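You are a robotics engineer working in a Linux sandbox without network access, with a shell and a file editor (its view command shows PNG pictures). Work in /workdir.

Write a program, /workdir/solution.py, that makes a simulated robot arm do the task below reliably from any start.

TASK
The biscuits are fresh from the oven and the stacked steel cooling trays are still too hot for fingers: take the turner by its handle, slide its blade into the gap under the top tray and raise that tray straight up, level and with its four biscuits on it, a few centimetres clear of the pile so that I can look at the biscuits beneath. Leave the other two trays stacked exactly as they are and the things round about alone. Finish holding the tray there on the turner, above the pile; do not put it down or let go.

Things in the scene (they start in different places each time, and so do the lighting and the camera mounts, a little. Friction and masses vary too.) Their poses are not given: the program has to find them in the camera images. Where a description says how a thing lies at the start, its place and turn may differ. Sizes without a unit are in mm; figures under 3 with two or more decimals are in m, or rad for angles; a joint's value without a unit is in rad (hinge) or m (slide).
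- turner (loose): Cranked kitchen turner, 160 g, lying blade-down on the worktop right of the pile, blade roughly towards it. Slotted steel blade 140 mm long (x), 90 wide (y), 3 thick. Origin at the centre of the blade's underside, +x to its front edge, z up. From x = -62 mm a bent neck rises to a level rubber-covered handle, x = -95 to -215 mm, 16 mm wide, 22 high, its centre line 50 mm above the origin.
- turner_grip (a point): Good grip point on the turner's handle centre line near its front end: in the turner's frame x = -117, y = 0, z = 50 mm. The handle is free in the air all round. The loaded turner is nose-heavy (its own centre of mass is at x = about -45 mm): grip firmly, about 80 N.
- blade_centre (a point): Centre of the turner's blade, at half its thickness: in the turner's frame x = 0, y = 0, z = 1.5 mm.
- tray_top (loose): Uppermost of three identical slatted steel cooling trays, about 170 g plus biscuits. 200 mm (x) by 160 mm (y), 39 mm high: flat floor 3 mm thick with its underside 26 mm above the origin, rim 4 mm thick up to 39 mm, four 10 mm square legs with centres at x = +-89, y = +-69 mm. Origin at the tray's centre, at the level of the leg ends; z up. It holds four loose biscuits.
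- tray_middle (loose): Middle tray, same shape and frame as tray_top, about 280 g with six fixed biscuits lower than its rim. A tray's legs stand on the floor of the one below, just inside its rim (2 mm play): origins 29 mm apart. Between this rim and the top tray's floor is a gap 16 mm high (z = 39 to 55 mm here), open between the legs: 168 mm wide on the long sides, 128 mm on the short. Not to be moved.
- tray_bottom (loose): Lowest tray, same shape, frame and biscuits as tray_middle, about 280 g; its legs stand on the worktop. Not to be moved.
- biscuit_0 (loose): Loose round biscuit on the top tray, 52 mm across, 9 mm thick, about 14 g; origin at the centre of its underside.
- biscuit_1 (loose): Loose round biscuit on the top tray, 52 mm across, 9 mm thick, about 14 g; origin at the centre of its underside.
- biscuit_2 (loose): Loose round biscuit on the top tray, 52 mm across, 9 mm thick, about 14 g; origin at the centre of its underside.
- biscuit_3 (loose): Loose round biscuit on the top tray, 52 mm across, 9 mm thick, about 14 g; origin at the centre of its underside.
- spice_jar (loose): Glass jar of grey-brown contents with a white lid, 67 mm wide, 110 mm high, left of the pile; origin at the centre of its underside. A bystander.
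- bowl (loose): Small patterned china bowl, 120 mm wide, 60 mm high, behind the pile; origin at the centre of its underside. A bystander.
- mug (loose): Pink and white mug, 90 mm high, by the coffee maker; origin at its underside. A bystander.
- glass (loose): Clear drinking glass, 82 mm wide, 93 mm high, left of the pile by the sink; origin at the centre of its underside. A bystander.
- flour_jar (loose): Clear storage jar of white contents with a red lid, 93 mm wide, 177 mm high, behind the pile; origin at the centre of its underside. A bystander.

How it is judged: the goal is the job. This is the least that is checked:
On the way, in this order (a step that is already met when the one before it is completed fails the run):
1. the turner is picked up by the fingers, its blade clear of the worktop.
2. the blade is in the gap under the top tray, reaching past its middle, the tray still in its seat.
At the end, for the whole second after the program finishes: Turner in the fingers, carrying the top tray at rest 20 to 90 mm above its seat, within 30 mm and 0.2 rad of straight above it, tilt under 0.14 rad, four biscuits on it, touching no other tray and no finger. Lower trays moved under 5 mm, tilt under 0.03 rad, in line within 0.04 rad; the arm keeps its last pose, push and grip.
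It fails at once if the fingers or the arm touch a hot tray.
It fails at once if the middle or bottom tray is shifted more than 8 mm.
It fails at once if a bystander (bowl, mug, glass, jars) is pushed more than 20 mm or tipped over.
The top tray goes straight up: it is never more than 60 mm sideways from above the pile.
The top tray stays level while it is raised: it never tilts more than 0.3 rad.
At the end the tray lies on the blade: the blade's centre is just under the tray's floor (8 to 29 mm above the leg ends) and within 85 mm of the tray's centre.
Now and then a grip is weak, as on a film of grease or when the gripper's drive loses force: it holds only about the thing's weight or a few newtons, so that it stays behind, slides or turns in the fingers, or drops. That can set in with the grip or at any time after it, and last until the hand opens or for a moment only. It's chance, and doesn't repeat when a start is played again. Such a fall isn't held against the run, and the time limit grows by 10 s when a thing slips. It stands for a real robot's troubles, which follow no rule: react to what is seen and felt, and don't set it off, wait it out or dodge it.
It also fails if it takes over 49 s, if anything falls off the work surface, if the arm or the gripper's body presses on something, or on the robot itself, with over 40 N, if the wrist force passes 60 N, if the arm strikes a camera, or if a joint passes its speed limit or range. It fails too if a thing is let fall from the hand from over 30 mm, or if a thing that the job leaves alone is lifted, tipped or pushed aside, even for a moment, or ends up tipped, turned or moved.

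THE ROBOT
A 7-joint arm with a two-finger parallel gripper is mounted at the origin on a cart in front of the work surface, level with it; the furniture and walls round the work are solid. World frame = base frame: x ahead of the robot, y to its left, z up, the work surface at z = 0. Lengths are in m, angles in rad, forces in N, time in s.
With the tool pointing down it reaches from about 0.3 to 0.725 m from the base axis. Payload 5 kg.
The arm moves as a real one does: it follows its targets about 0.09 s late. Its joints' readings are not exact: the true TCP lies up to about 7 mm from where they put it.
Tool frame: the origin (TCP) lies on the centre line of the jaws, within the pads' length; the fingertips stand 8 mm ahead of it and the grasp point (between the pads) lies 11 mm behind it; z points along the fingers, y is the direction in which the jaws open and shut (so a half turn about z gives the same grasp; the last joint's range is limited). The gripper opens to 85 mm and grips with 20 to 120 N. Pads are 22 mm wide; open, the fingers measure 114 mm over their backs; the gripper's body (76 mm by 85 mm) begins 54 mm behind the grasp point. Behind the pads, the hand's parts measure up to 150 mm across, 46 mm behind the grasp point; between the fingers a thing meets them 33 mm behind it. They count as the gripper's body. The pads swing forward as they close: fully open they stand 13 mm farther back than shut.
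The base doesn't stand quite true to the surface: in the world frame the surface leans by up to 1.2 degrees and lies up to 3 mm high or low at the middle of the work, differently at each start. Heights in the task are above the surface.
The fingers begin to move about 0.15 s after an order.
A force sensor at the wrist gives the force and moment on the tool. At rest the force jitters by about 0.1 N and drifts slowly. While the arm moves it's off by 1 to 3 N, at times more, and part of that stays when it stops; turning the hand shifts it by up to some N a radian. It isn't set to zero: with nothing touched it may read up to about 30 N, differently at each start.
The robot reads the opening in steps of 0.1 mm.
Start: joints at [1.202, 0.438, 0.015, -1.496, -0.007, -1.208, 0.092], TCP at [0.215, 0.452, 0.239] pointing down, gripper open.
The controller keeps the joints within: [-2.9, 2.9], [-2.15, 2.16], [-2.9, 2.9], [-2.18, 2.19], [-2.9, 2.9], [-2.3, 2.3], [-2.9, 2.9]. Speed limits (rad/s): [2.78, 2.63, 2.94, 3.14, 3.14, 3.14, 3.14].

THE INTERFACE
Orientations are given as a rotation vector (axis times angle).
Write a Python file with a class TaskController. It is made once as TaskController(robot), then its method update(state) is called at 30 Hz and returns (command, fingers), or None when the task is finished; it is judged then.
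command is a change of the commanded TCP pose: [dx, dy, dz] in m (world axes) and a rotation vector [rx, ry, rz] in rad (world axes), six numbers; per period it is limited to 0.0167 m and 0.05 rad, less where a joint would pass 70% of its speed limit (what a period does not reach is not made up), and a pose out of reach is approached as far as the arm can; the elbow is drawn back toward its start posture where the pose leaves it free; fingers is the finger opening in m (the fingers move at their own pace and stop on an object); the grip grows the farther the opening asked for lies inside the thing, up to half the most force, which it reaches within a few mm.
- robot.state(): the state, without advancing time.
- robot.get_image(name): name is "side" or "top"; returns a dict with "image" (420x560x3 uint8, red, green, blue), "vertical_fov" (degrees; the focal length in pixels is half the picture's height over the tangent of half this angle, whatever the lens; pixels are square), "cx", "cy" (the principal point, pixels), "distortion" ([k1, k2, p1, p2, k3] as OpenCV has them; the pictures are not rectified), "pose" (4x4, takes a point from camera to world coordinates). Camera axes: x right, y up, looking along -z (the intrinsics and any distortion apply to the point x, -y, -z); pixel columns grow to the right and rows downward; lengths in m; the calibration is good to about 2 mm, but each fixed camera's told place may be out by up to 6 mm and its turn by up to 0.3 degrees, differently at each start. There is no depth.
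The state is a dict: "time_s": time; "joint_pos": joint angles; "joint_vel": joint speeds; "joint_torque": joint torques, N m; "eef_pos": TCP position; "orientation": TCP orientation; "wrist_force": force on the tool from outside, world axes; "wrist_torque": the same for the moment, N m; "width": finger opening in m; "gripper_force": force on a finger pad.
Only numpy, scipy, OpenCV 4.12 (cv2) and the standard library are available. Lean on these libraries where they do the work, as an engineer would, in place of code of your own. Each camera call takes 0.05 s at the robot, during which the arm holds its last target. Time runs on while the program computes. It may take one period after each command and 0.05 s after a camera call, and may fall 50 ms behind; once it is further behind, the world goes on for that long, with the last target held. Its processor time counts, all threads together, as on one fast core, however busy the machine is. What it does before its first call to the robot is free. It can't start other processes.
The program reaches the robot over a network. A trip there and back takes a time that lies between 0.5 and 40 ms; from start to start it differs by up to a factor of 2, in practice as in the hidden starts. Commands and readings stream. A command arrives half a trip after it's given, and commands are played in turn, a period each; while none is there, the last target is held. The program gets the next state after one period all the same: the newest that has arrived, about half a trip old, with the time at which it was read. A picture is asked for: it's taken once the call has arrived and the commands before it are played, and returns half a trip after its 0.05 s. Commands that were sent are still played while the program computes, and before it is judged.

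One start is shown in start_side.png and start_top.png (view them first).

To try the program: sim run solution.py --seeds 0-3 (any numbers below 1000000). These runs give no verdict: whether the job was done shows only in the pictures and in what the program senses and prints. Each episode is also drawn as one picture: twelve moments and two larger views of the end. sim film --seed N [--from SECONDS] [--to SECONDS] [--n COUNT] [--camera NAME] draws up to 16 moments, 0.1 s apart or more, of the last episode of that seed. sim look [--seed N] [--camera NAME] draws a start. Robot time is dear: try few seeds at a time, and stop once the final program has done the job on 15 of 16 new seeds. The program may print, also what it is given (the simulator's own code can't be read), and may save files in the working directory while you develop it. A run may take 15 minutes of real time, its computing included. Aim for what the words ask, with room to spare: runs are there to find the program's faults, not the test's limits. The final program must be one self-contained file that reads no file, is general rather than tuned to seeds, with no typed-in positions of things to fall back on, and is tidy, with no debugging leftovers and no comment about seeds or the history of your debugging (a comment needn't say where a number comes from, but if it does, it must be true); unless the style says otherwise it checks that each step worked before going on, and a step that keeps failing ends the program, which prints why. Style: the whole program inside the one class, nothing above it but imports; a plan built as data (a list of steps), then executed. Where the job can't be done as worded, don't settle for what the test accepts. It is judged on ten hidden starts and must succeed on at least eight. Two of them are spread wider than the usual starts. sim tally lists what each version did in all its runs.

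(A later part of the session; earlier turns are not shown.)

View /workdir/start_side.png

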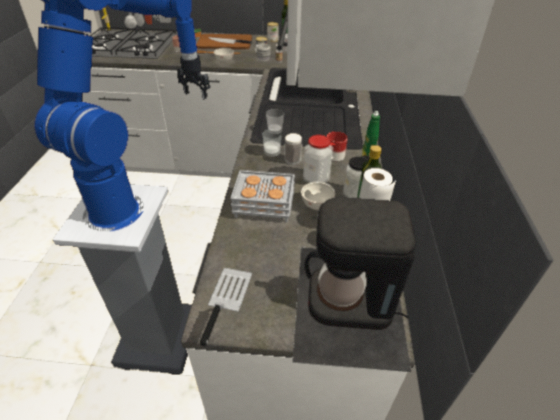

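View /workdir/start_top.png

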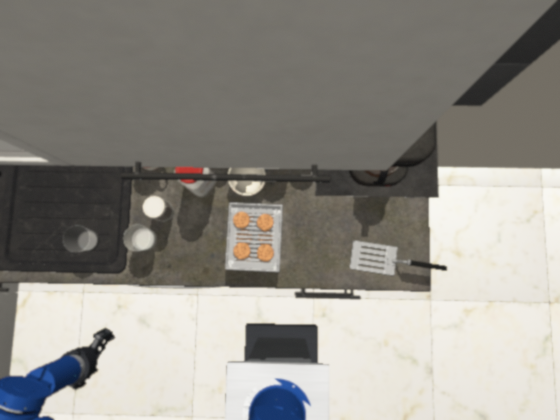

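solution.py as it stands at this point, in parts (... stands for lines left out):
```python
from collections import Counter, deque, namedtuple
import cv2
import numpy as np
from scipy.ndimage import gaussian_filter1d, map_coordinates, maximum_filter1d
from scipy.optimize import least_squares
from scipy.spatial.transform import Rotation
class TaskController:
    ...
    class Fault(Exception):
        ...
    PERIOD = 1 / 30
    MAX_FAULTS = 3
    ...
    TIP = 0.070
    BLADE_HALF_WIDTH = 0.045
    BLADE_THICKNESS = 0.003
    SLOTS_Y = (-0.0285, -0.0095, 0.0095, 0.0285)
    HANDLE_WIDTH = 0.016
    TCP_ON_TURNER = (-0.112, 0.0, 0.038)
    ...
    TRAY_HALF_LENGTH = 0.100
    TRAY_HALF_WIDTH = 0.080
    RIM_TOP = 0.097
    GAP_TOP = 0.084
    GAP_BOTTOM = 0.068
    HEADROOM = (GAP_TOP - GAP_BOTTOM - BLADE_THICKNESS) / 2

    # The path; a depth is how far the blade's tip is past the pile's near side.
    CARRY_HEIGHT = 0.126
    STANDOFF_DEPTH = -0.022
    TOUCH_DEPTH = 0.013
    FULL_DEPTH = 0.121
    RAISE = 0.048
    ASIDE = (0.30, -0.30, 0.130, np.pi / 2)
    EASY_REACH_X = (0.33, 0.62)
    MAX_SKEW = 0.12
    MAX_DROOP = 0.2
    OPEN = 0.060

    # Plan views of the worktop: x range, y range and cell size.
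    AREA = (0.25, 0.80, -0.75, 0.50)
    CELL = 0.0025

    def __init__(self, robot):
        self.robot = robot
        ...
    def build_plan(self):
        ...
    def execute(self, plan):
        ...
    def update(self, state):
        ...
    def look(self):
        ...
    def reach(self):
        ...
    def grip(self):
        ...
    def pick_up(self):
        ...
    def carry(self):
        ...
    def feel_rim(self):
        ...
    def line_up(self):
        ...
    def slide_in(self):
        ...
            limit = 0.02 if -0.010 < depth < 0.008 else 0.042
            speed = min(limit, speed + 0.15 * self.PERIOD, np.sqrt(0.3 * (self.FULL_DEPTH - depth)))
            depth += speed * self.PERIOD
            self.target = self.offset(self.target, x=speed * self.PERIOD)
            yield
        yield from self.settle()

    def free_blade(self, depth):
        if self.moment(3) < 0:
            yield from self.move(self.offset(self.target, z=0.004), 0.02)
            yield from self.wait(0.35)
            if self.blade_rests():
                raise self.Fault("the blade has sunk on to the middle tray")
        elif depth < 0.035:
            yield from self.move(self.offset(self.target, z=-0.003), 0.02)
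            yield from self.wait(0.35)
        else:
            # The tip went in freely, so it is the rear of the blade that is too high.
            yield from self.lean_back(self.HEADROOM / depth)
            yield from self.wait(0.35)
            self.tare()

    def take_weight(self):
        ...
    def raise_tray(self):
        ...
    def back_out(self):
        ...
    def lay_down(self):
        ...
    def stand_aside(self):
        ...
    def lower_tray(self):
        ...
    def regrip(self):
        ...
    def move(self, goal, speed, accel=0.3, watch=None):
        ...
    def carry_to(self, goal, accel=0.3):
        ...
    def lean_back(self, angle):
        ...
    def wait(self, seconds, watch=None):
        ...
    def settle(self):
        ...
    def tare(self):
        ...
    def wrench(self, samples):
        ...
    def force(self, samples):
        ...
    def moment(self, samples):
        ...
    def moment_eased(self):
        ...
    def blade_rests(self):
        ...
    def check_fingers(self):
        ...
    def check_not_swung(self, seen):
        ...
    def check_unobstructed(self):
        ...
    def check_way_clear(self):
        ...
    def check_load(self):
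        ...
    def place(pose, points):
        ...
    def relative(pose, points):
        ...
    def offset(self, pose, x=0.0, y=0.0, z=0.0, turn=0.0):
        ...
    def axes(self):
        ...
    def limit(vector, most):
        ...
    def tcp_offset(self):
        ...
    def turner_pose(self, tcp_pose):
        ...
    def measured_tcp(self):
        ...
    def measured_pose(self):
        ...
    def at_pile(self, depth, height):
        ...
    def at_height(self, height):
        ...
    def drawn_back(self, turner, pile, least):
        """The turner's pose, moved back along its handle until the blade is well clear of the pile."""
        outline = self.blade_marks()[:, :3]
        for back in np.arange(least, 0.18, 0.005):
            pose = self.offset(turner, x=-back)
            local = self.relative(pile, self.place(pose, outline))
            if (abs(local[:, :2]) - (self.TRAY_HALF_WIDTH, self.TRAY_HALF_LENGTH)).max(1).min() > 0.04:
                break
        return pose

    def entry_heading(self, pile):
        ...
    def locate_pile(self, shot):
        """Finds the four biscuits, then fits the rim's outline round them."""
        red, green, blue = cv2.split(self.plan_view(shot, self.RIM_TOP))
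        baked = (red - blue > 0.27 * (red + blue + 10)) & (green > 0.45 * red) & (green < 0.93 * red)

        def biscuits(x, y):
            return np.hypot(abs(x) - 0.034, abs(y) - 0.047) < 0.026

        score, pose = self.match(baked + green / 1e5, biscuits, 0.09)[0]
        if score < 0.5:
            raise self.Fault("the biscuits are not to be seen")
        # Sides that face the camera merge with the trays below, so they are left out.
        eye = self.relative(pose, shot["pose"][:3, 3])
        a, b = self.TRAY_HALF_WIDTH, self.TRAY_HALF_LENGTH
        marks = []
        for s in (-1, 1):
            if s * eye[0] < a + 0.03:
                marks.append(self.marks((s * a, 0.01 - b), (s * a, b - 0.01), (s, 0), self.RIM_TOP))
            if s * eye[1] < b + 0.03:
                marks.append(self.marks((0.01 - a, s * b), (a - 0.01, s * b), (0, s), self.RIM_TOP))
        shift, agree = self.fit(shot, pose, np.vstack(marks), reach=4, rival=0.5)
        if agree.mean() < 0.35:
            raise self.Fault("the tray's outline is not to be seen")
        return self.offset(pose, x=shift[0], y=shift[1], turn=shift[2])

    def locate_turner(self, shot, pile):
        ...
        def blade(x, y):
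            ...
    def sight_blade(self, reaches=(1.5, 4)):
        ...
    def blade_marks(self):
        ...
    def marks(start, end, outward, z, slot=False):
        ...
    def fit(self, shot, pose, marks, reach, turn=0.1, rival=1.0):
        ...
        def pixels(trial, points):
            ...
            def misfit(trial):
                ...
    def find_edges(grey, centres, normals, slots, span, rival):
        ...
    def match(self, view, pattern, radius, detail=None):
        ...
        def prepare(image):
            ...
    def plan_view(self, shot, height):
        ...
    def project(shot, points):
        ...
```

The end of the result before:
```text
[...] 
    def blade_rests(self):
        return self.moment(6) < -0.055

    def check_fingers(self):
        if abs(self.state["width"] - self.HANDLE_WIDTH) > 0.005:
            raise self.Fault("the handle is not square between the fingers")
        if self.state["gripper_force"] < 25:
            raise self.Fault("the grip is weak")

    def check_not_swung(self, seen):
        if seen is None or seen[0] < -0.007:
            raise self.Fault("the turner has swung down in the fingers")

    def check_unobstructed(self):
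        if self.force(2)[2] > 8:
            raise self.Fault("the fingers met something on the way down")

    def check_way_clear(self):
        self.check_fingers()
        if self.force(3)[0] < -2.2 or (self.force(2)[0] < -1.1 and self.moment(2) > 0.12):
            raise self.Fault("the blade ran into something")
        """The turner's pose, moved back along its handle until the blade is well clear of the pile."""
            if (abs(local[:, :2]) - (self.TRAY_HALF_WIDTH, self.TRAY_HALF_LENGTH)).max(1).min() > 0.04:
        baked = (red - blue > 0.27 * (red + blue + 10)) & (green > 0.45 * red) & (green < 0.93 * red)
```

```bash
cd /workdir; python3 - <<'E'
s=open('solution.py').read()
def rep(a,b):
    global s
    assert s.count(a)==1,(a,s.count(a)); s=s.replace(a,b)
rep('''    ASIDE = (0.30, -0.30, 0.130, np.pi / 2)
    EASY_REACH_X = (0.33, 0.62)
    MAX_SKEW = 0.12
    MAX_DROOP = 0.2
    OPEN = 0.060
''','''
    # The hand.
    OPEN = 0.060
    ASIDE = (0.30, -0.30, 0.130, np.pi / 2)  # a pose that leaves the worktop in view
    EASY_REACH_X = (0.33, 0.62)              # where it is clear of the base and of the back row
    MAX_SKEW = 0.12                          # how far from square the blade may enter the gap
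    MAX_DROOP = 0.2
''')
rep('''"""The turner's pose, moved back along its handle until the blade is well clear of the pile."""
        outline = self.blade_marks()[:, :3]
''','''"""The turner's pose, moved back along its handle until it is well clear of the pile."""
        outline = self.blade_marks()[:, :3]
        half_size = (self.TRAY_HALF_WIDTH, self.TRAY_HALF_LENGTH)
''')
rep("(abs(local[:, :2]) - (self.TRAY_HALF_WIDTH, self.TRAY_HALF_LENGTH)).max","(abs(local[:, :2]) - half_size).max")
rep("        baked = (red - blue > 0.27 * (red + blue + 10)) & (green > 0.45 * red) & (green < 0.93 * red)\n","        baked = red - blue > 0.27 * (red + blue + 10)\n        baked &= (green > 0.45 * red) & (green < 0.93 * red)\n")
rep("        score, pose = self.match(baked + green / 1e5,","        # The trace of green keeps the correlation defined where nothing is biscuit-coloured.\n        score, pose = self.match(baked + green / 1e5,")
rep("    def free_blade(self, depth):\n","    def free_blade(self, depth):\n        \"\"\"Moves away from whichever tray the blade is touching.\"\"\"\n")
open('solution.py','w').write(s)
E
sed -n '420,$p' solution.py; sim run solution.py --seeds 2000-2007
```

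```text
    def check_way_clear(self):
        self.check_fingers()
        if self.force(3)[0] < -2.2 or (self.force(2)[0] < -1.1 and self.moment(2) > 0.12):
            raise self.Fault("the blade ran into something")

    def check_load(self):
        self.check_fingers()
        if self.moment(2) < 0.45 * self.tray_moment:
            raise self.Fault("the turner gave way under the tray")

    # ------------------------------------------------------------ geometry

    @staticmethod
    def place(pose, points):
        """World coordinates of points given in the frame of a pose."""
        return Rotation.from_euler("z", pose[3]).apply(points) + pose[:3]

    @staticmethod
    def relative(pose, points):
        """World points in the frame of a pose."""
        return Rotation.from_euler("z", -pose[3]).apply(points - pose[:3])

    def offset(self, pose, x=0.0, y=0.0, z=0.0, turn=0.0):
        return np.r_[self.place(pose, (x, y, z)), pose[3] + turn]

    def axes(self):
        """The turner's axes in the world, as rows."""
        return Rotation.from_euler("z", self.target[3]).as_matrix().T

    @staticmethod
    def limit(vector, most):
        return vector * most / max(np.linalg.norm(vector), most)

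    def tcp_offset(self):
        tip = np.array([self.TIP, 0, 0])
        return tip + Rotation.from_euler("y", -self.droop).apply(self.TCP_ON_TURNER - tip)

    def turner_pose(self, tcp_pose):
        return self.offset(tcp_pose, *-self.tcp_offset())

    def measured_tcp(self):
        return np.array(self.state["eef_pos"]), Rotation.from_rotvec(self.state["orientation"])

    def measured_pose(self):
        position, turn = self.measured_tcp()
        tool_x = turn.apply((1, 0, 0))
        return self.turner_pose(np.r_[position, np.arctan2(tool_x[1], tool_x[0]) + np.pi])

    def at_pile(self, depth, height):
        """The turner's pose with its tip at this depth and its underside at this height."""
        pose = self.offset(self.pile, x=depth - self.TRAY_HALF_WIDTH - self.TIP, z=height)
        return pose + np.r_[self.pile_shift, 0]

    def at_height(self, height):
        return np.r_[self.target[:2], height, self.target[3]]

    def drawn_back(self, turner, pile, least):
        """The turner's pose, moved back along its handle until it is well clear of the pile."""
        outline = self.blade_marks()[:, :3]
        half_size = (self.TRAY_HALF_WIDTH, self.TRAY_HALF_LENGTH)
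        for back in np.arange(least, 0.18, 0.005):
            pose = self.offset(turner, x=-back)
            local = self.relative(pile, self.place(pose, outline))
            if (abs(local[:, :2]) - half_size).max(1).min() > 0.04:
                break
        return pose

    def entry_heading(self, pile):
        """Square to the pile's long side, or a little askew if the hand would be at its limits."""
        arm = self.TRAY_HALF_WIDTH - self.STANDOFF_DEPTH + self.TIP - self.TCP_ON_TURNER[0]
        easy = np.arccos(np.clip((pile[0] - np.array(self.EASY_REACH_X)) / arm, -1, 1))
        return np.clip(np.clip(pile[3], *easy), pile[3] - self.MAX_SKEW, pile[3] + self.MAX_SKEW)

    # -------------------------------------------------------------- vision

    def locate_pile(self, shot):
        """Finds the four biscuits, then fits the rim's outline round them."""
        red, green, blue = cv2.split(self.plan_view(shot, self.RIM_TOP))
        baked = red - blue > 0.27 * (red + blue + 10)
        baked &= (green > 0.45 * red) & (green < 0.93 * red)

        def biscuits(x, y):
            return np.hypot(abs(x) - 0.034, abs(y) - 0.047) < 0.026

        # The trace of green keeps the correlation defined where nothing is biscuit-coloured.
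        score, pose = self.match(baked + green / 1e5, biscuits, 0.09)[0]
        if score < 0.5:
            raise self.Fault("the biscuits are not to be seen")
        # Sides that face the camera merge with the trays below, so they are left out.
        eye = self.relative(pose, shot["pose"][:3, 3])
        a, b = self.TRAY_HALF_WIDTH, self.TRAY_HALF_LENGTH
        marks = []
        for s in (-1, 1):
            if s * eye[0] < a + 0.03:
                marks.append(self.marks((s * a, 0.01 - b), (s * a, b - 0.01), (s, 0), self.RIM_TOP))
            if s * eye[1] < b + 0.03:
                marks.append(self.marks((0.01 - a, s * b), (a - 0.01, s * b), (0, s), self.RIM_TOP))
        shift, agree = self.fit(shot, pose, np.vstack(marks), reach=4, rival=0.5)
        if agree.mean() < 0.35:
            raise self.Fault("the tray's outline is not to be seen")
        return self.offset(pose, x=shift[0], y=shift[1], turn=shift[2])

    def locate_turner(self, shot, pile):
        """The turner's pose on the worktop, and whether something covers its tip.

        The tip may lie under the pile, so the search is for the rear of the blade.
        """
        rear = 0.035

        def blade(x, y):
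            x = x - rear
            slot = (abs(x - 0.004) < 0.040) & (abs(y[..., None] - self.SLOTS_Y).min(-1) < 0.003)
            return (abs(x) < self.TIP) & (abs(y) < self.BLADE_HALF_WIDTH) & ~slot

        corners = [(i * self.TRAY_HALF_WIDTH, j * self.TRAY_HALF_LENGTH, z)
                   for i in (-1, 1) for j in (-1, 1) for z in (0.026, self.RIM_TOP)]
        outline = cv2.convexHull(np.float32(self.project(shot, self.place(pile, corners))))
        image = cv2.fillConvexPoly(shot["image"].copy(), np.int32(outline.round()), (128, 128, 128))
        view = self.plan_view(dict(shot, image=image), self.BLADE_THICKNESS)
        fits = []
        for _, pose in self.match(np.log(view.mean(2) + 10), blade, 0.06, detail=0.008)[:5]:
            pose = self.offset(pose, x=rear)
            marks = self.blade_marks()
            pixels = self.project(shot, self.place(pose, marks[:, :3]))
            marks = marks[[cv2.pointPolygonTest(outline, tuple(p), True) < -3 for p in pixels]]
            if len(marks) > 60:
                shift, agree = self.fit(shot, pose, marks, reach=3)
                pose = self.offset(pose, x=shift[0], y=shift[1], turn=shift[2])
                fits.append((agree.mean(), pose, agree[marks[:, 3] > 0].sum() < 22))
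        agreement, pose, tip_covered = max(fits, key=lambda fit: fit[0], default=(0, None, None))
        if agreement < 0.6:
            raise self.Fault("the turner is not to be seen lying flat on the worktop")
        return pose, tip_covered

    def sight_blade(self, reaches=(1.5, 4)):
        """How far the held blade is seen ahead and to the left of its due place; None if unseen.

        The narrow search comes first, so that a shadow nearby is not taken for the blade.
        """
        shot = self.robot.get_image("top")
        pose = self.measured_pose() - np.r_[self.pile_shift, 0]
        marks = self.blade_marks()
        marks = marks[marks[:, 0] > 0]
        front = marks[:, 3] > 0
        for reach in reaches:
            shift, agree = self.fit(shot, pose, marks, reach, turn=0)
            if agree[front].sum() >= 12 and agree[~front].sum() >= 6:
                return shift[:2]
        return None

    def blade_marks(self):
        a, b, z = self.TIP, self.BLADE_HALF_WIDTH, self.BLADE_THICKNESS
        marks = [self.marks((a, 0.006 - b), (a, b - 0.006), (1, 0), z)]
        marks += [self.marks((-0.028, y), (0.036, y), (0, 1), z, slot=True) for y in self.SLOTS_Y]
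        for s in (-1, 1):
            marks.append(self.marks((0.006 - a, s * b), (a - 0.006, s * b), (0, s), z))
            marks.append(self.marks((-a, s * 0.02), (-a, s * (b - 0.006)), (-1, 0), z))
        return np.vstack(marks)

    @staticmethod
    def marks(start, end, outward, z, slot=False):
        """Rows of (point, outward normal, is a slot) along a bright thing's edge or a dark slot."""
        count = int(np.linalg.norm(np.subtract(end, start)) / 0.003) + 1
        return np.linspace((*start, z, *outward, 0, slot), (*end, z, *outward, 0, slot), count)

    def fit(self, shot, pose, marks, reach, turn=0.1, rival=1.0):
        """The (x, y, turn) shift that lays the marks on the picture, and which marks agree."""
        grey = shot["image"].astype(np.float32).mean(2)
        scale = np.array([0.01, 0.01, turn])
        slots = marks[:, 6] > 0

        def pixels(trial, points):
            dx, dy, angle = trial * scale
            return self.project(shot, self.place(self.offset(pose, dx, dy, turn=angle), points))

        best = np.zeros(3)
        for span in (reach, min(reach, 2), 1.5):
            centres = pixels(best, marks[:, :3])
            normals = pixels(best, marks[:, :3] + 1e-3 * marks[:, 3:6]) - centres
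            normals /= np.linalg.norm(normals, axis=1, keepdims=True)
            along, found = self.find_edges(grey, centres, normals, slots, span, rival)
            found &= ~slots | (span <= 2)  # a wide search could take one slot for the next
            edges = centres + along[:, None] * normals

            def misfit(trial):
                return found * ((pixels(trial, marks[:, :3]) - edges) * normals).sum(1)

            best = least_squares(lambda trial: np.r_[misfit(trial), 0.3 * trial], best,
                                 loss="cauchy", f_scale=0.4, max_nfev=20).x
        return best * scale, found & (abs(misfit(best)) < 0.7)

    @staticmethod
    def find_edges(grey, centres, normals, slots, span, rival):
        """Pixels along each normal to an edge or slot, and whether there is one.

        Of those at least `rival` times as strong as the strongest, the outermost is taken.
        """
        steps = np.arange(-span - 3, span + 3.01, 0.1)
        spots = centres[:, None] + steps[:, None] * normals[:, None]
        profile = map_coordinates(grey, [spots[..., 1], spots[..., 0]], order=1, mode="nearest")
        response = np.where(slots[:, None], 150 * gaussian_filter1d(profile, 7, order=2),
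                            -10 * gaussian_filter1d(profile, 6, order=1))
        peaks = (response == maximum_filter1d(response, 5)) & (abs(steps) < span)
        peaks &= response > 0.06 * profile.max(1, keepdims=True)
        peaks &= response >= rival * (response * peaks).max(1, keepdims=True)
        return np.where(peaks, steps, -span).max(1), peaks.any(1)

    def match(self, view, pattern, radius, detail=None):
        """Scores and poses of a pattern in a plan view, best first, heading to the robot's left.

        With `detail`, only features finer than that count, so that shadows matter little.
        """
        def prepare(image):
            image = np.float32(image)
            return image - cv2.GaussianBlur(image, (0, 0), detail / self.CELL) if detail else image

        n = int(radius / self.CELL)
        x, y = np.mgrid[-n:n + 1, -n:n + 1] * self.CELL
        view = cv2.copyMakeBorder(prepare(view), n, n, n, n, cv2.BORDER_REPLICATE)
        results = []
        for heading in np.arange(0, np.pi, 0.08):
            c, s = np.cos(heading), np.sin(heading)
            template = cv2.GaussianBlur(prepare(pattern(c * x + s * y, c * y - s * x)), (0, 0), 1)
            _, score, _, (column, row) = cv2.minMaxLoc(
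                cv2.matchTemplate(view, template, cv2.TM_CCOEFF_NORMED))
            results.append((score, np.array([self.AREA[0] + row * self.CELL,
                                             self.AREA[2] + column * self.CELL, 0, heading])))
        return sorted(results, key=lambda result: -result[0])

    def plan_view(self, shot, height):
        """The picture resampled on a level grid at this height: rows along x, columns along y."""
        x, y = np.mgrid[self.AREA[0]:self.AREA[1]:self.CELL, self.AREA[2]:self.AREA[3]:self.CELL]
        pixels = self.project(shot, np.dstack([x, y, np.full_like(x, height)]))
        return np.float32(cv2.remap(shot["image"], np.float32(pixels), None, cv2.INTER_LINEAR))

    @staticmethod
    def project(shot, points):
        """Pixel coordinates of world points."""
        local = (points - shot["pose"][:3, 3]) @ shot["pose"][:3, :3] * (1, -1, -1)
        focal = shot["image"].shape[0] / 2 / np.tan(np.radians(shot["vertical_fov"]) / 2)
        camera = np.array([[focal, 0, shot["cx"]], [0, focal, shot["cy"]], [0, 0, 1]])
        pixels, _ = cv2.projectPoints(local.reshape(-1, 3), np.zeros(3), np.zeros(3), camera,
                                      np.asarray(shot["distortion"], float))
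        return pixels.reshape(*points.shape[:-1], 2)
seed 2000: ran (25.43 s, 0.45 s of it while the program computed)
  peaks (forces smoothed over 0.04 s; joint_speed as a share of its limit): {'wrist_N': 4.57, 'joint_speed': 0.42}
  printed:
    Done: the top tray is held above the pile.
seed 2001: ran (25.15 s, 0.49 s of it while the program computed)
  peaks (forces smoothed over 0.04 s; joint_speed as a share of its limit): {'wrist_N': 4.26, 'joint_speed': 0.41}
  printed:
    Done: the top tray is held above the pile.
seed 2002: ran (25.32 s, 0.47 s of it while the program computed)
  peaks (forces smoothed over 0.04 s; joint_speed as a share of its limit): {'wrist_N': 4.41, 'joint_speed': 0.43}
  printed:
    Done: the top tray is held above the pile.
seed 2003: ran (24.73 s, 0.46 s of it while the program computed)
  peaks (forces smoothed over 0.04 s; joint_speed as a share of its limit): {'wrist_N': 4.32, 'joint_speed': 0.46}
  printed:
    Done: the top tray is held above the pile.
seed 2004: ran (25.92 s, 0.38 s of it while the program computed)
  peaks (forces smoothed over 0.04 s; joint_speed as a share of its limit): {'wrist_N': 3.98, 'joint_speed': 0.44}
  printed:
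    Done: the top tray is held above the pile.
seed 2005: ran (25.55 s, 0.42 s of it while the program computed)
  peaks (forces smoothed over 0.04 s; joint_speed as a share of its limit): {'wrist_N': 4.47, 'joint_speed': 0.47}
  printed:
    Done: the top tray is held above the pile.
seed 2006: ran (25.19 s, 0.42 s of it while the program computed)
  peaks (forces smoothed over 0.04 s; joint_speed as a share of its limit): {'wrist_N': 4.18, 'joint_speed': 0.4}
  printed:
    Done: the top tray is held above the pile.
seed 2007: ran (25.2 s, 0.44 s of it while the program computed)
  peaks (forces smoothed over 0.04 s; joint_speed as a share of its limit): {'wrist_N': 3.84, 'joint_speed': 0.43}
  printed:
    Done: the top tray is held above the pile.
seed 2000 drawn, picture: /workdir/pics/film_109_2000.png
seed 2001 drawn, picture: /workdir/pics/film_109_2001.png
seed 2002 drawn, picture: /workdir/pics/film_109_2002.png
seed 2003 drawn, picture: /workdir/pics/film_109_2003.png
seed 2004 drawn, picture: /workdir/pics/film_109_2004.png
seed 2005 drawn, picture: /workdir/pics/film_109_2005.png
seed 2006 drawn, picture: /workdir/pics/film_109_2006.png
seed 2007 drawn, picture: /workdir/pics/film_109_2007.png
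8 run
```

```bash
cd /workdir; sim run solution.py --seeds 2008-2015 | grep -v drawn; cat > fm.py <<'E'
import cv2,glob,numpy as np,sys
for name,seeds in(('s.png',range(2000,2008)),('t.png',range(2008,2016))):
    o=[]
    for s in seeds:
        im=cv2.imread(sorted(glob.glob('pics/film_*_%d.png'%s))[-1])
        a=cv2.resize(im[50:150,90:210],(360,300),interpolation=cv2.INTER_CUBIC);b=cv2.resize(im[775:975,780:1020],(480,400),interpolation=cv2.INTER_CUBIC)
        c=cv2.resize(im[840:1000,150:390],(360,240));t=np.hstack([cv2.resize(a,(480,400)),b]);cv2.putText(t,str(s),(5,20),0,.7,(0,255,255));o.append(t)
    cv2.imwrite(name,np.vstack([np.hstack(o[i:i+2]) for i in range(0,8,2)]))
E
python3 fm.py
```

View /workdir/s.png

View /workdir/t.png

```text
seed 2008: ran (25.23 s, 0.46 s of it while the program computed)
  peaks (forces smoothed over 0.04 s; joint_speed as a share of its limit): {'wrist_N': 4.58, 'joint_speed': 0.47}
  printed:
    Done: the top tray is held above the pile.
seed 2009: ran (26.18 s, 0.51 s of it while the program computed)
  peaks (forces smoothed over 0.04 s; joint_speed as a share of its limit): {'wrist_N': 4.59, 'joint_speed': 0.52}
  printed:
    Done: the top tray is held above the pile.
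seed 2010: ran (25.31 s, 0.45 s of it while the program computed)
  peaks (forces smoothed over 0.04 s; joint_speed as a share of its limit): {'wrist_N': 5.34, 'joint_speed': 0.44}
  printed:
    Done: the top tray is held above the pile.
seed 2011: ran (25.35 s, 0.46 s of it while the program computed)
  peaks (forces smoothed over 0.04 s; joint_speed as a share of its limit): {'wrist_N': 4.16, 'joint_speed': 0.47}
  printed:
    Done: the top tray is held above the pile.
seed 2012: ran (26.21 s, 0.46 s of it while the program computed)
  peaks (forces smoothed over 0.04 s; joint_speed as a share of its limit): {'wrist_N': 4.38, 'joint_speed': 0.51}
  printed:
    Done: the top tray is held above the pile.
seed 2013: ran (24.42 s, 0.43 s of it while the program computed)
  peaks (forces smoothed over 0.04 s; joint_speed as a share of its limit): {'wrist_N': 3.87, 'joint_speed': 0.44}
  printed:
    Done: the top tray is held above the pile.
seed 2014: ran (31.47 s, 0.76 s of it while the program computed)
  peaks (forces smoothed over 0.04 s; joint_speed as a share of its limit): {'wrist_N': 4.31, 'joint_speed': 0.37}
  printed:
    5.9 s, grip the handle: the grip is weak
    Done: the top tray is held above the pile.
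seed 2015: ran (25.37 s, 0.43 s of it while the program computed)
  peaks (forces smoothed over 0.04 s; joint_speed as a share of its limit): {'wrist_N': 4.4, 'joint_speed': 0.47}
  printed:
    Done: the top tray is held above the pile.
8 run
```

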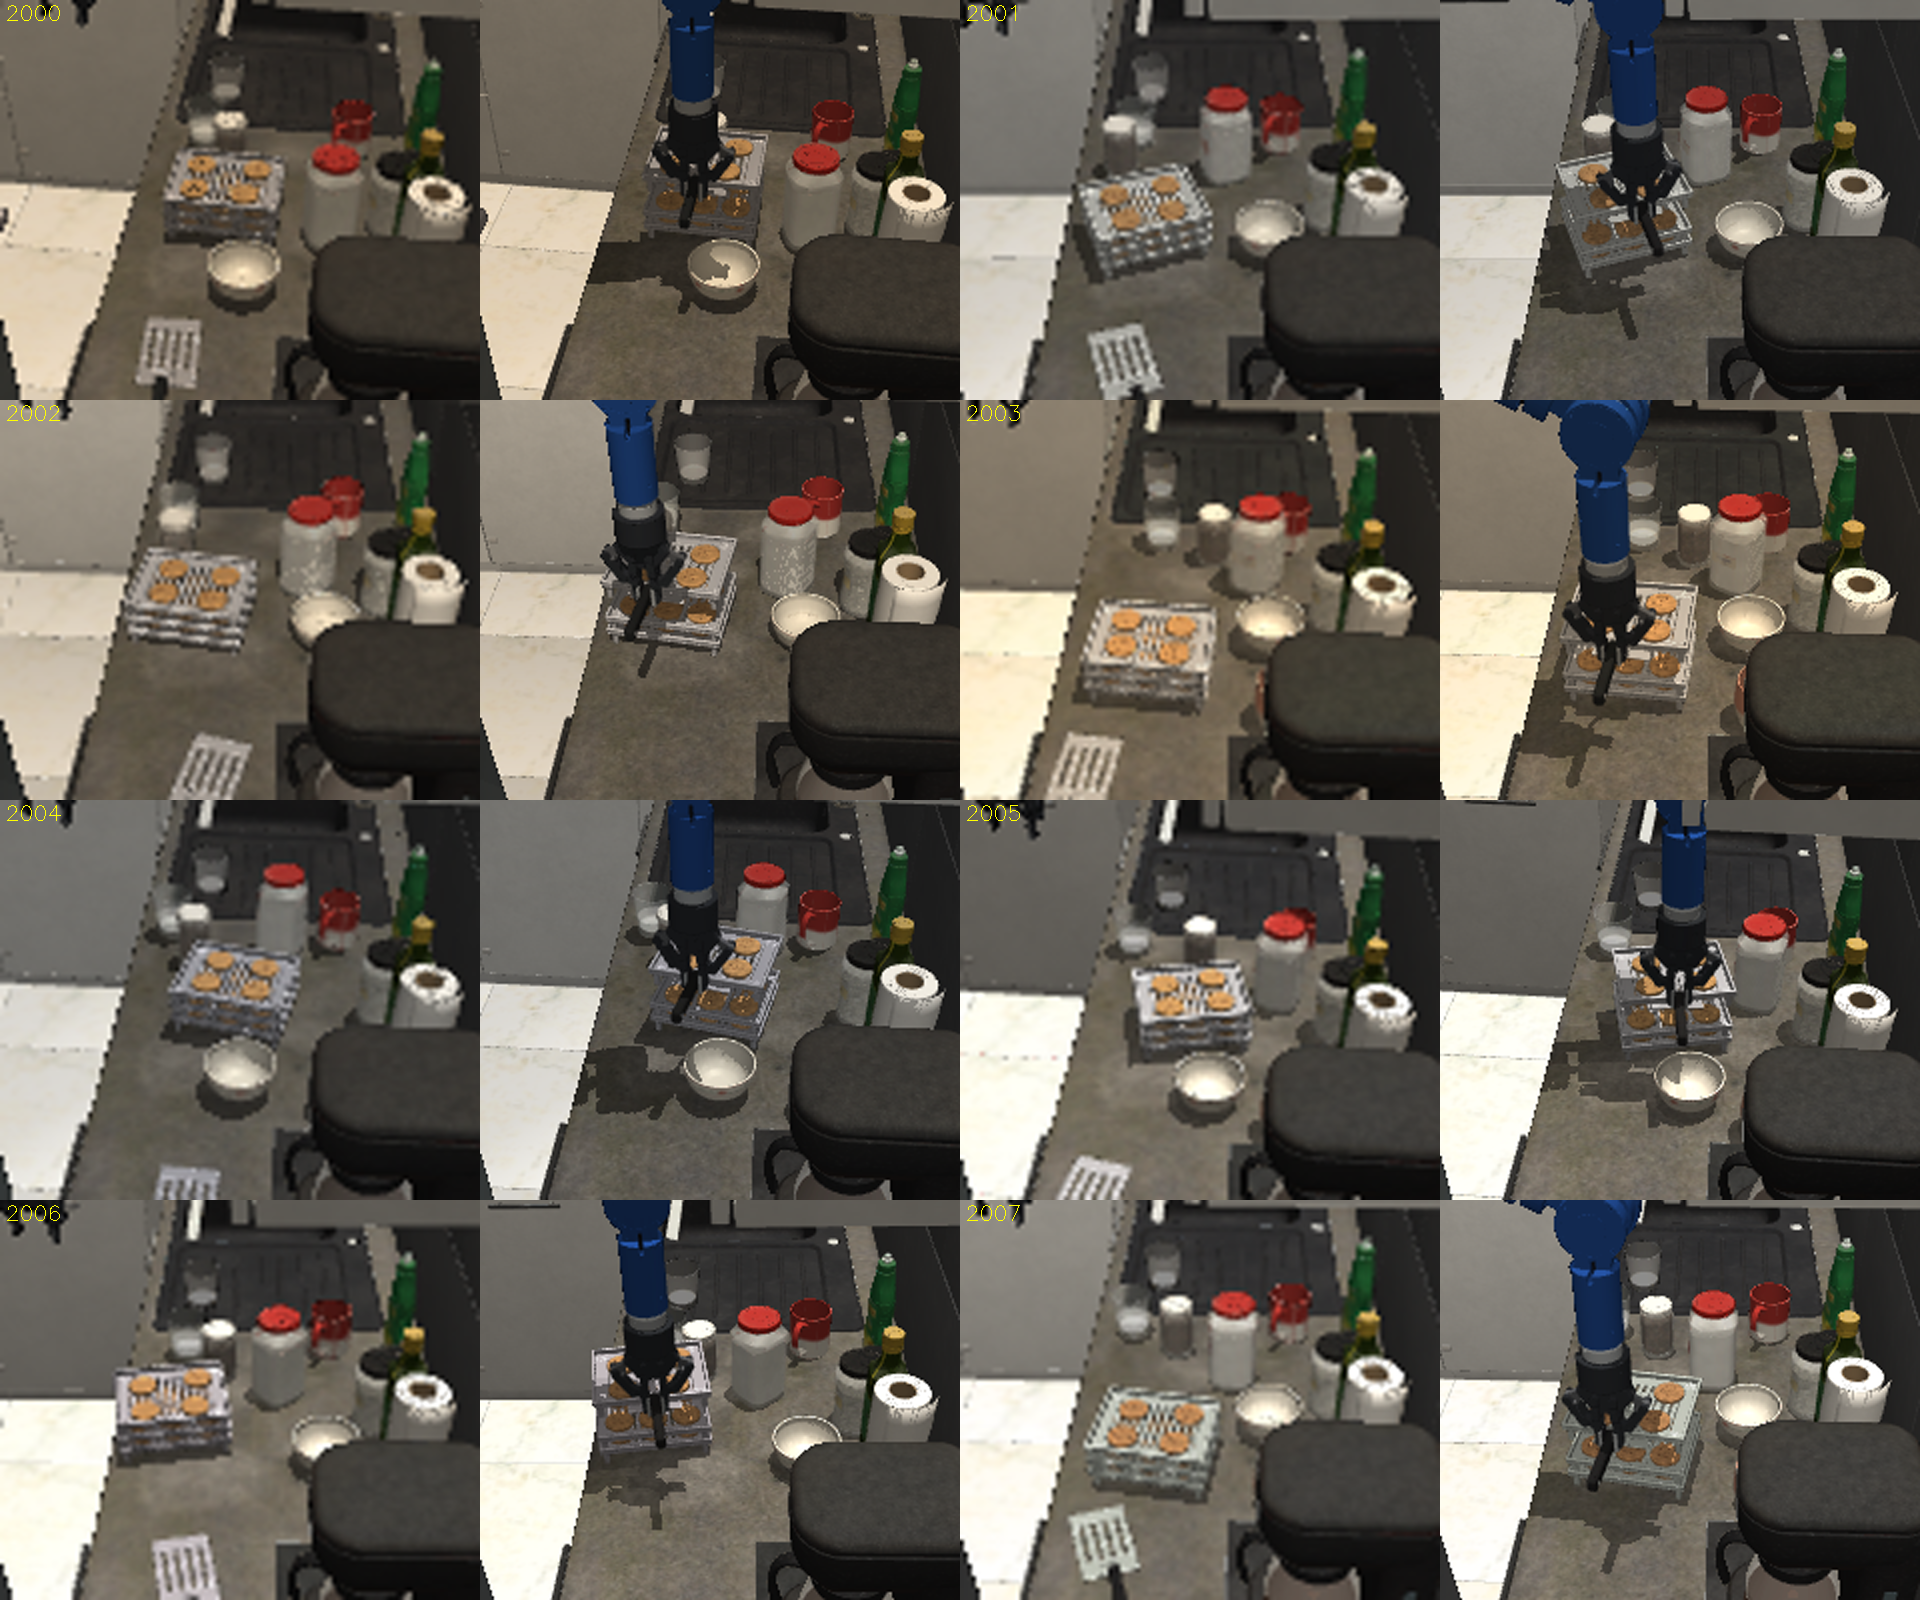

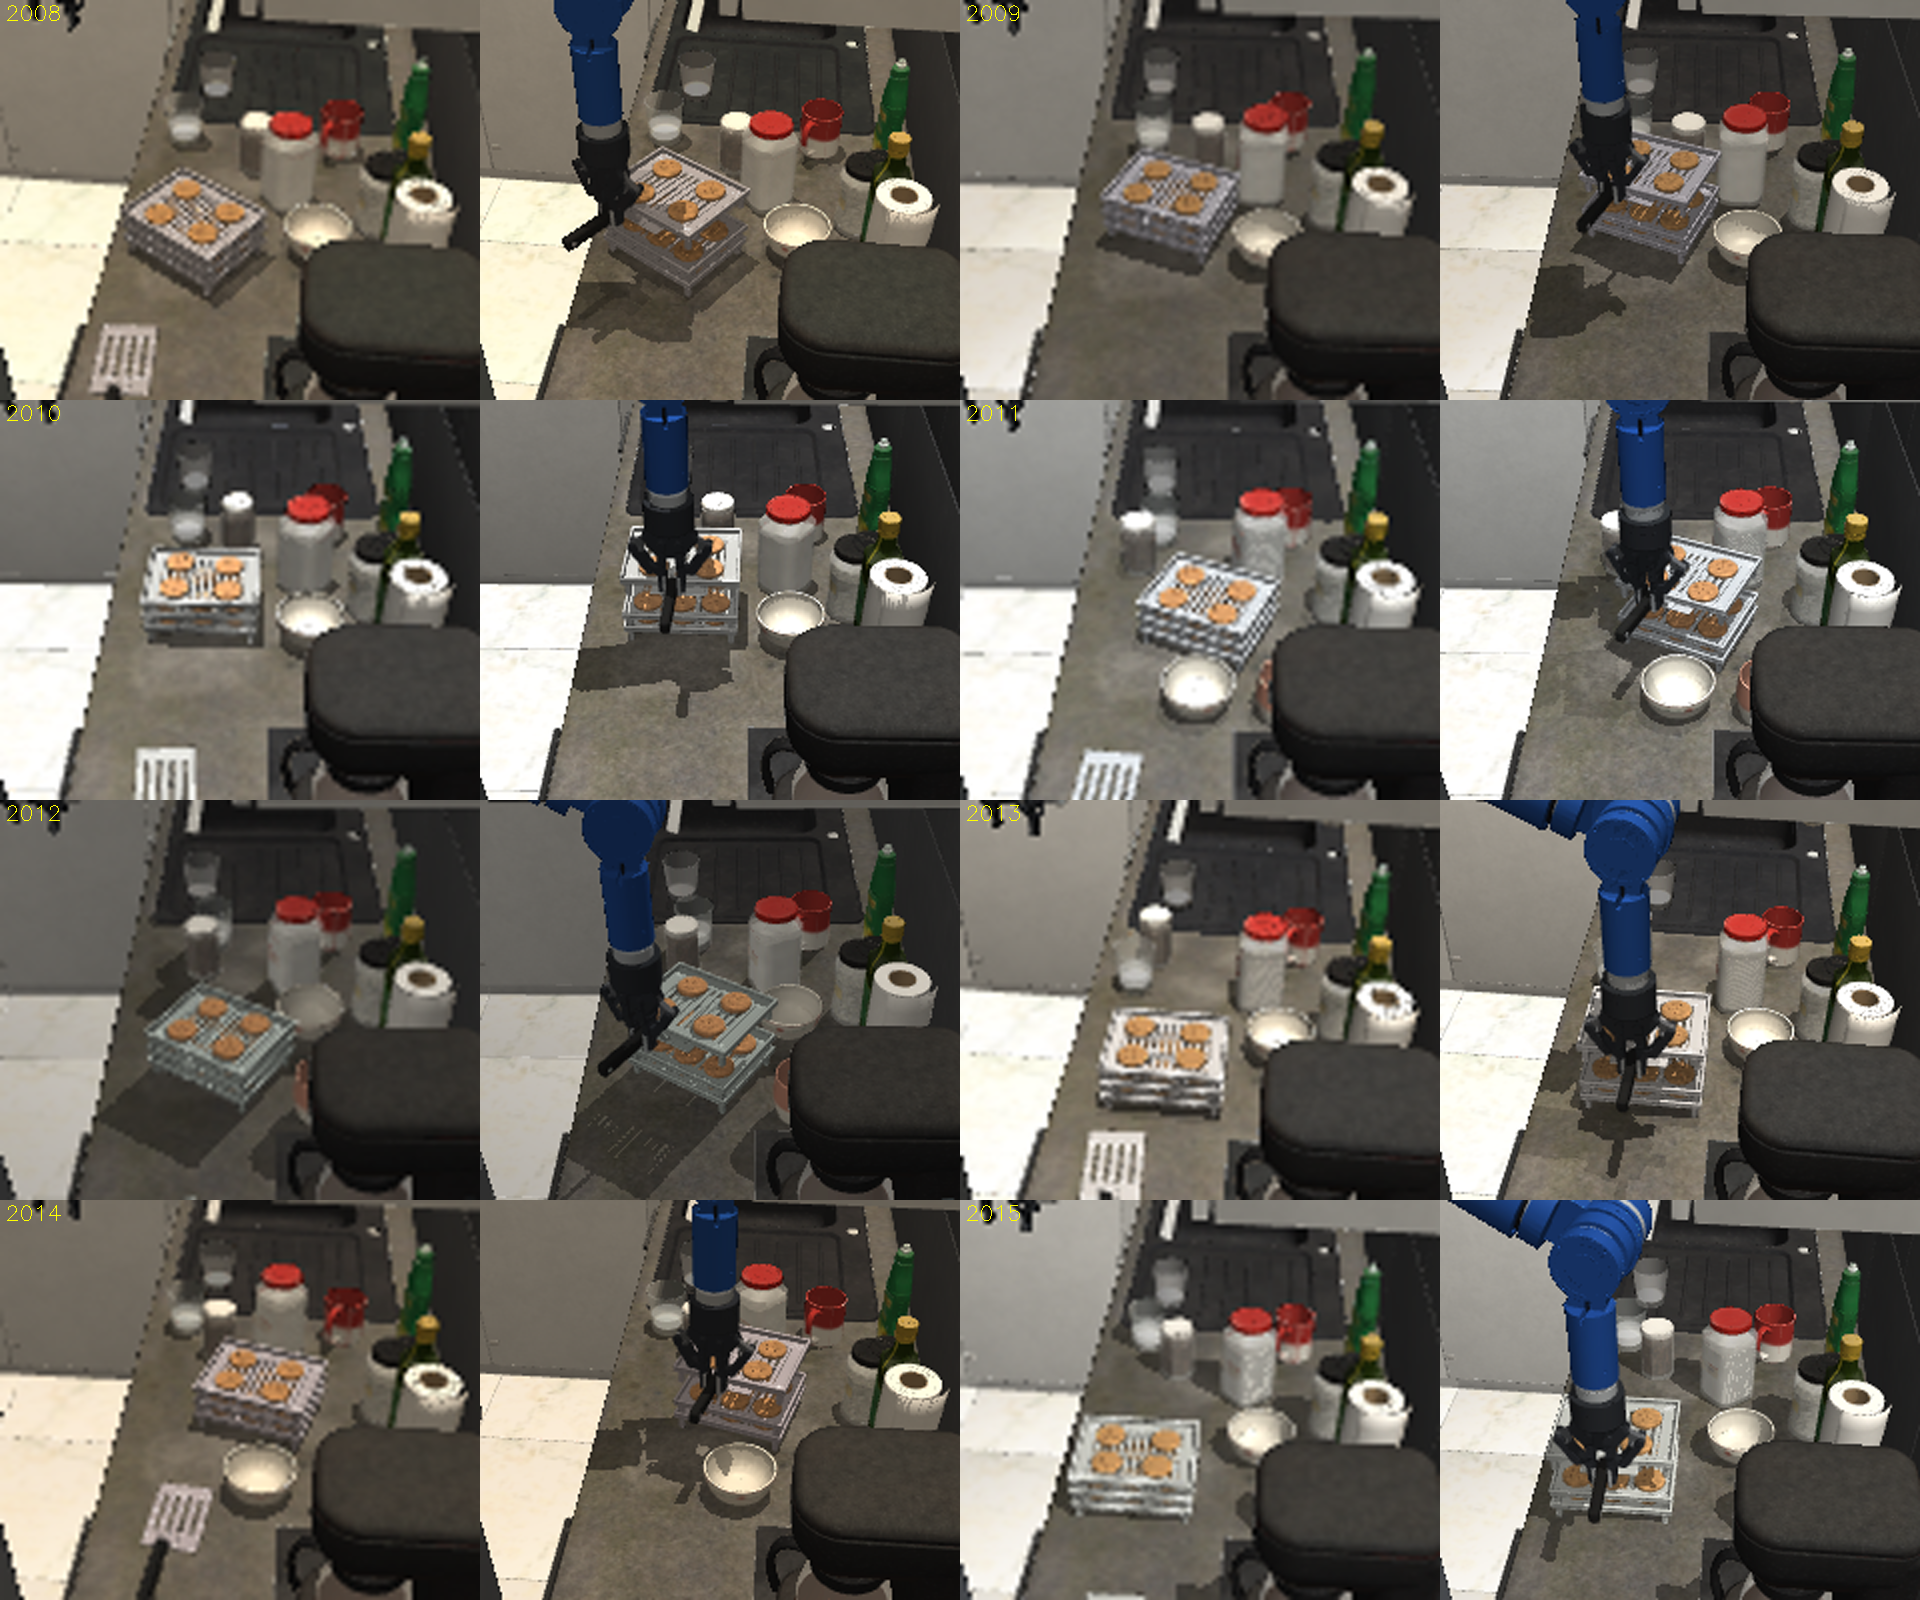

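```bash
cd /workdir; sim tally | tail -30; awk 'length>100' solution.py | wc -l
```

```text
versions 1-14: 90 runs
version 15, inj_d.py: 1 runs, on seeds 122; peak wrist force 13 N, highest fall 27 mm, largest shift of a thing to be left alone 2 mm
version 16, inj_b.py: 1 runs, on seeds 120; peak wrist force 19 N, highest fall 0 mm, largest shift of a thing to be left alone 0 mm
version 17, inj_e.py: 1 runs, on seeds 123; peak wrist force 23 N, highest fall 1 mm, largest shift of a thing to be left alone 0 mm
version 18, inj_e.py: 1 runs, on seeds 123; peak wrist force 24 N, highest fall 1 mm, largest shift of a thing to be left alone 0 mm
version 19, inj_b.py: 1 runs, on seeds 123; peak wrist force 4 N, highest fall 0 mm, largest shift of a thing to be left alone 0 mm
version 20, inj_c.py: 1 runs, on seeds 121; peak wrist force 5 N, highest fall 0 mm, largest shift of a thing to be left alone 0 mm
version 21, inj_d.py: 1 runs, on seeds 124; peak wrist force 4 N, highest fall 2 mm, largest shift of a thing to be left alone 19 mm
version 22, inj_e.py: 1 runs, on seeds 125; peak wrist force 23 N, highest fall 1 mm, largest shift of a thing to be left alone 0 mm
version 23, inj_b.py: 1 runs, on seeds 127; peak wrist force 4 N, highest fall 0 mm, largest shift of a thing to be left alone 0 mm
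version 24, inj_e.py: 1 runs, on seeds 126; peak wrist force 4 N, highest fall 0 mm, largest shift of a thing to be left alone 0 mm
version 25, inj_d.py: 1 runs, on seeds 124; peak wrist force 4 N, highest fall 1 mm, largest shift of a thing to be left alone 0 mm
version 26, solution.py as it stands: 16 runs, on seeds 2000-2015; peak wrist force 5 N, highest fall 0 mm, largest shift of a thing to be left alone 0 mm
0
```

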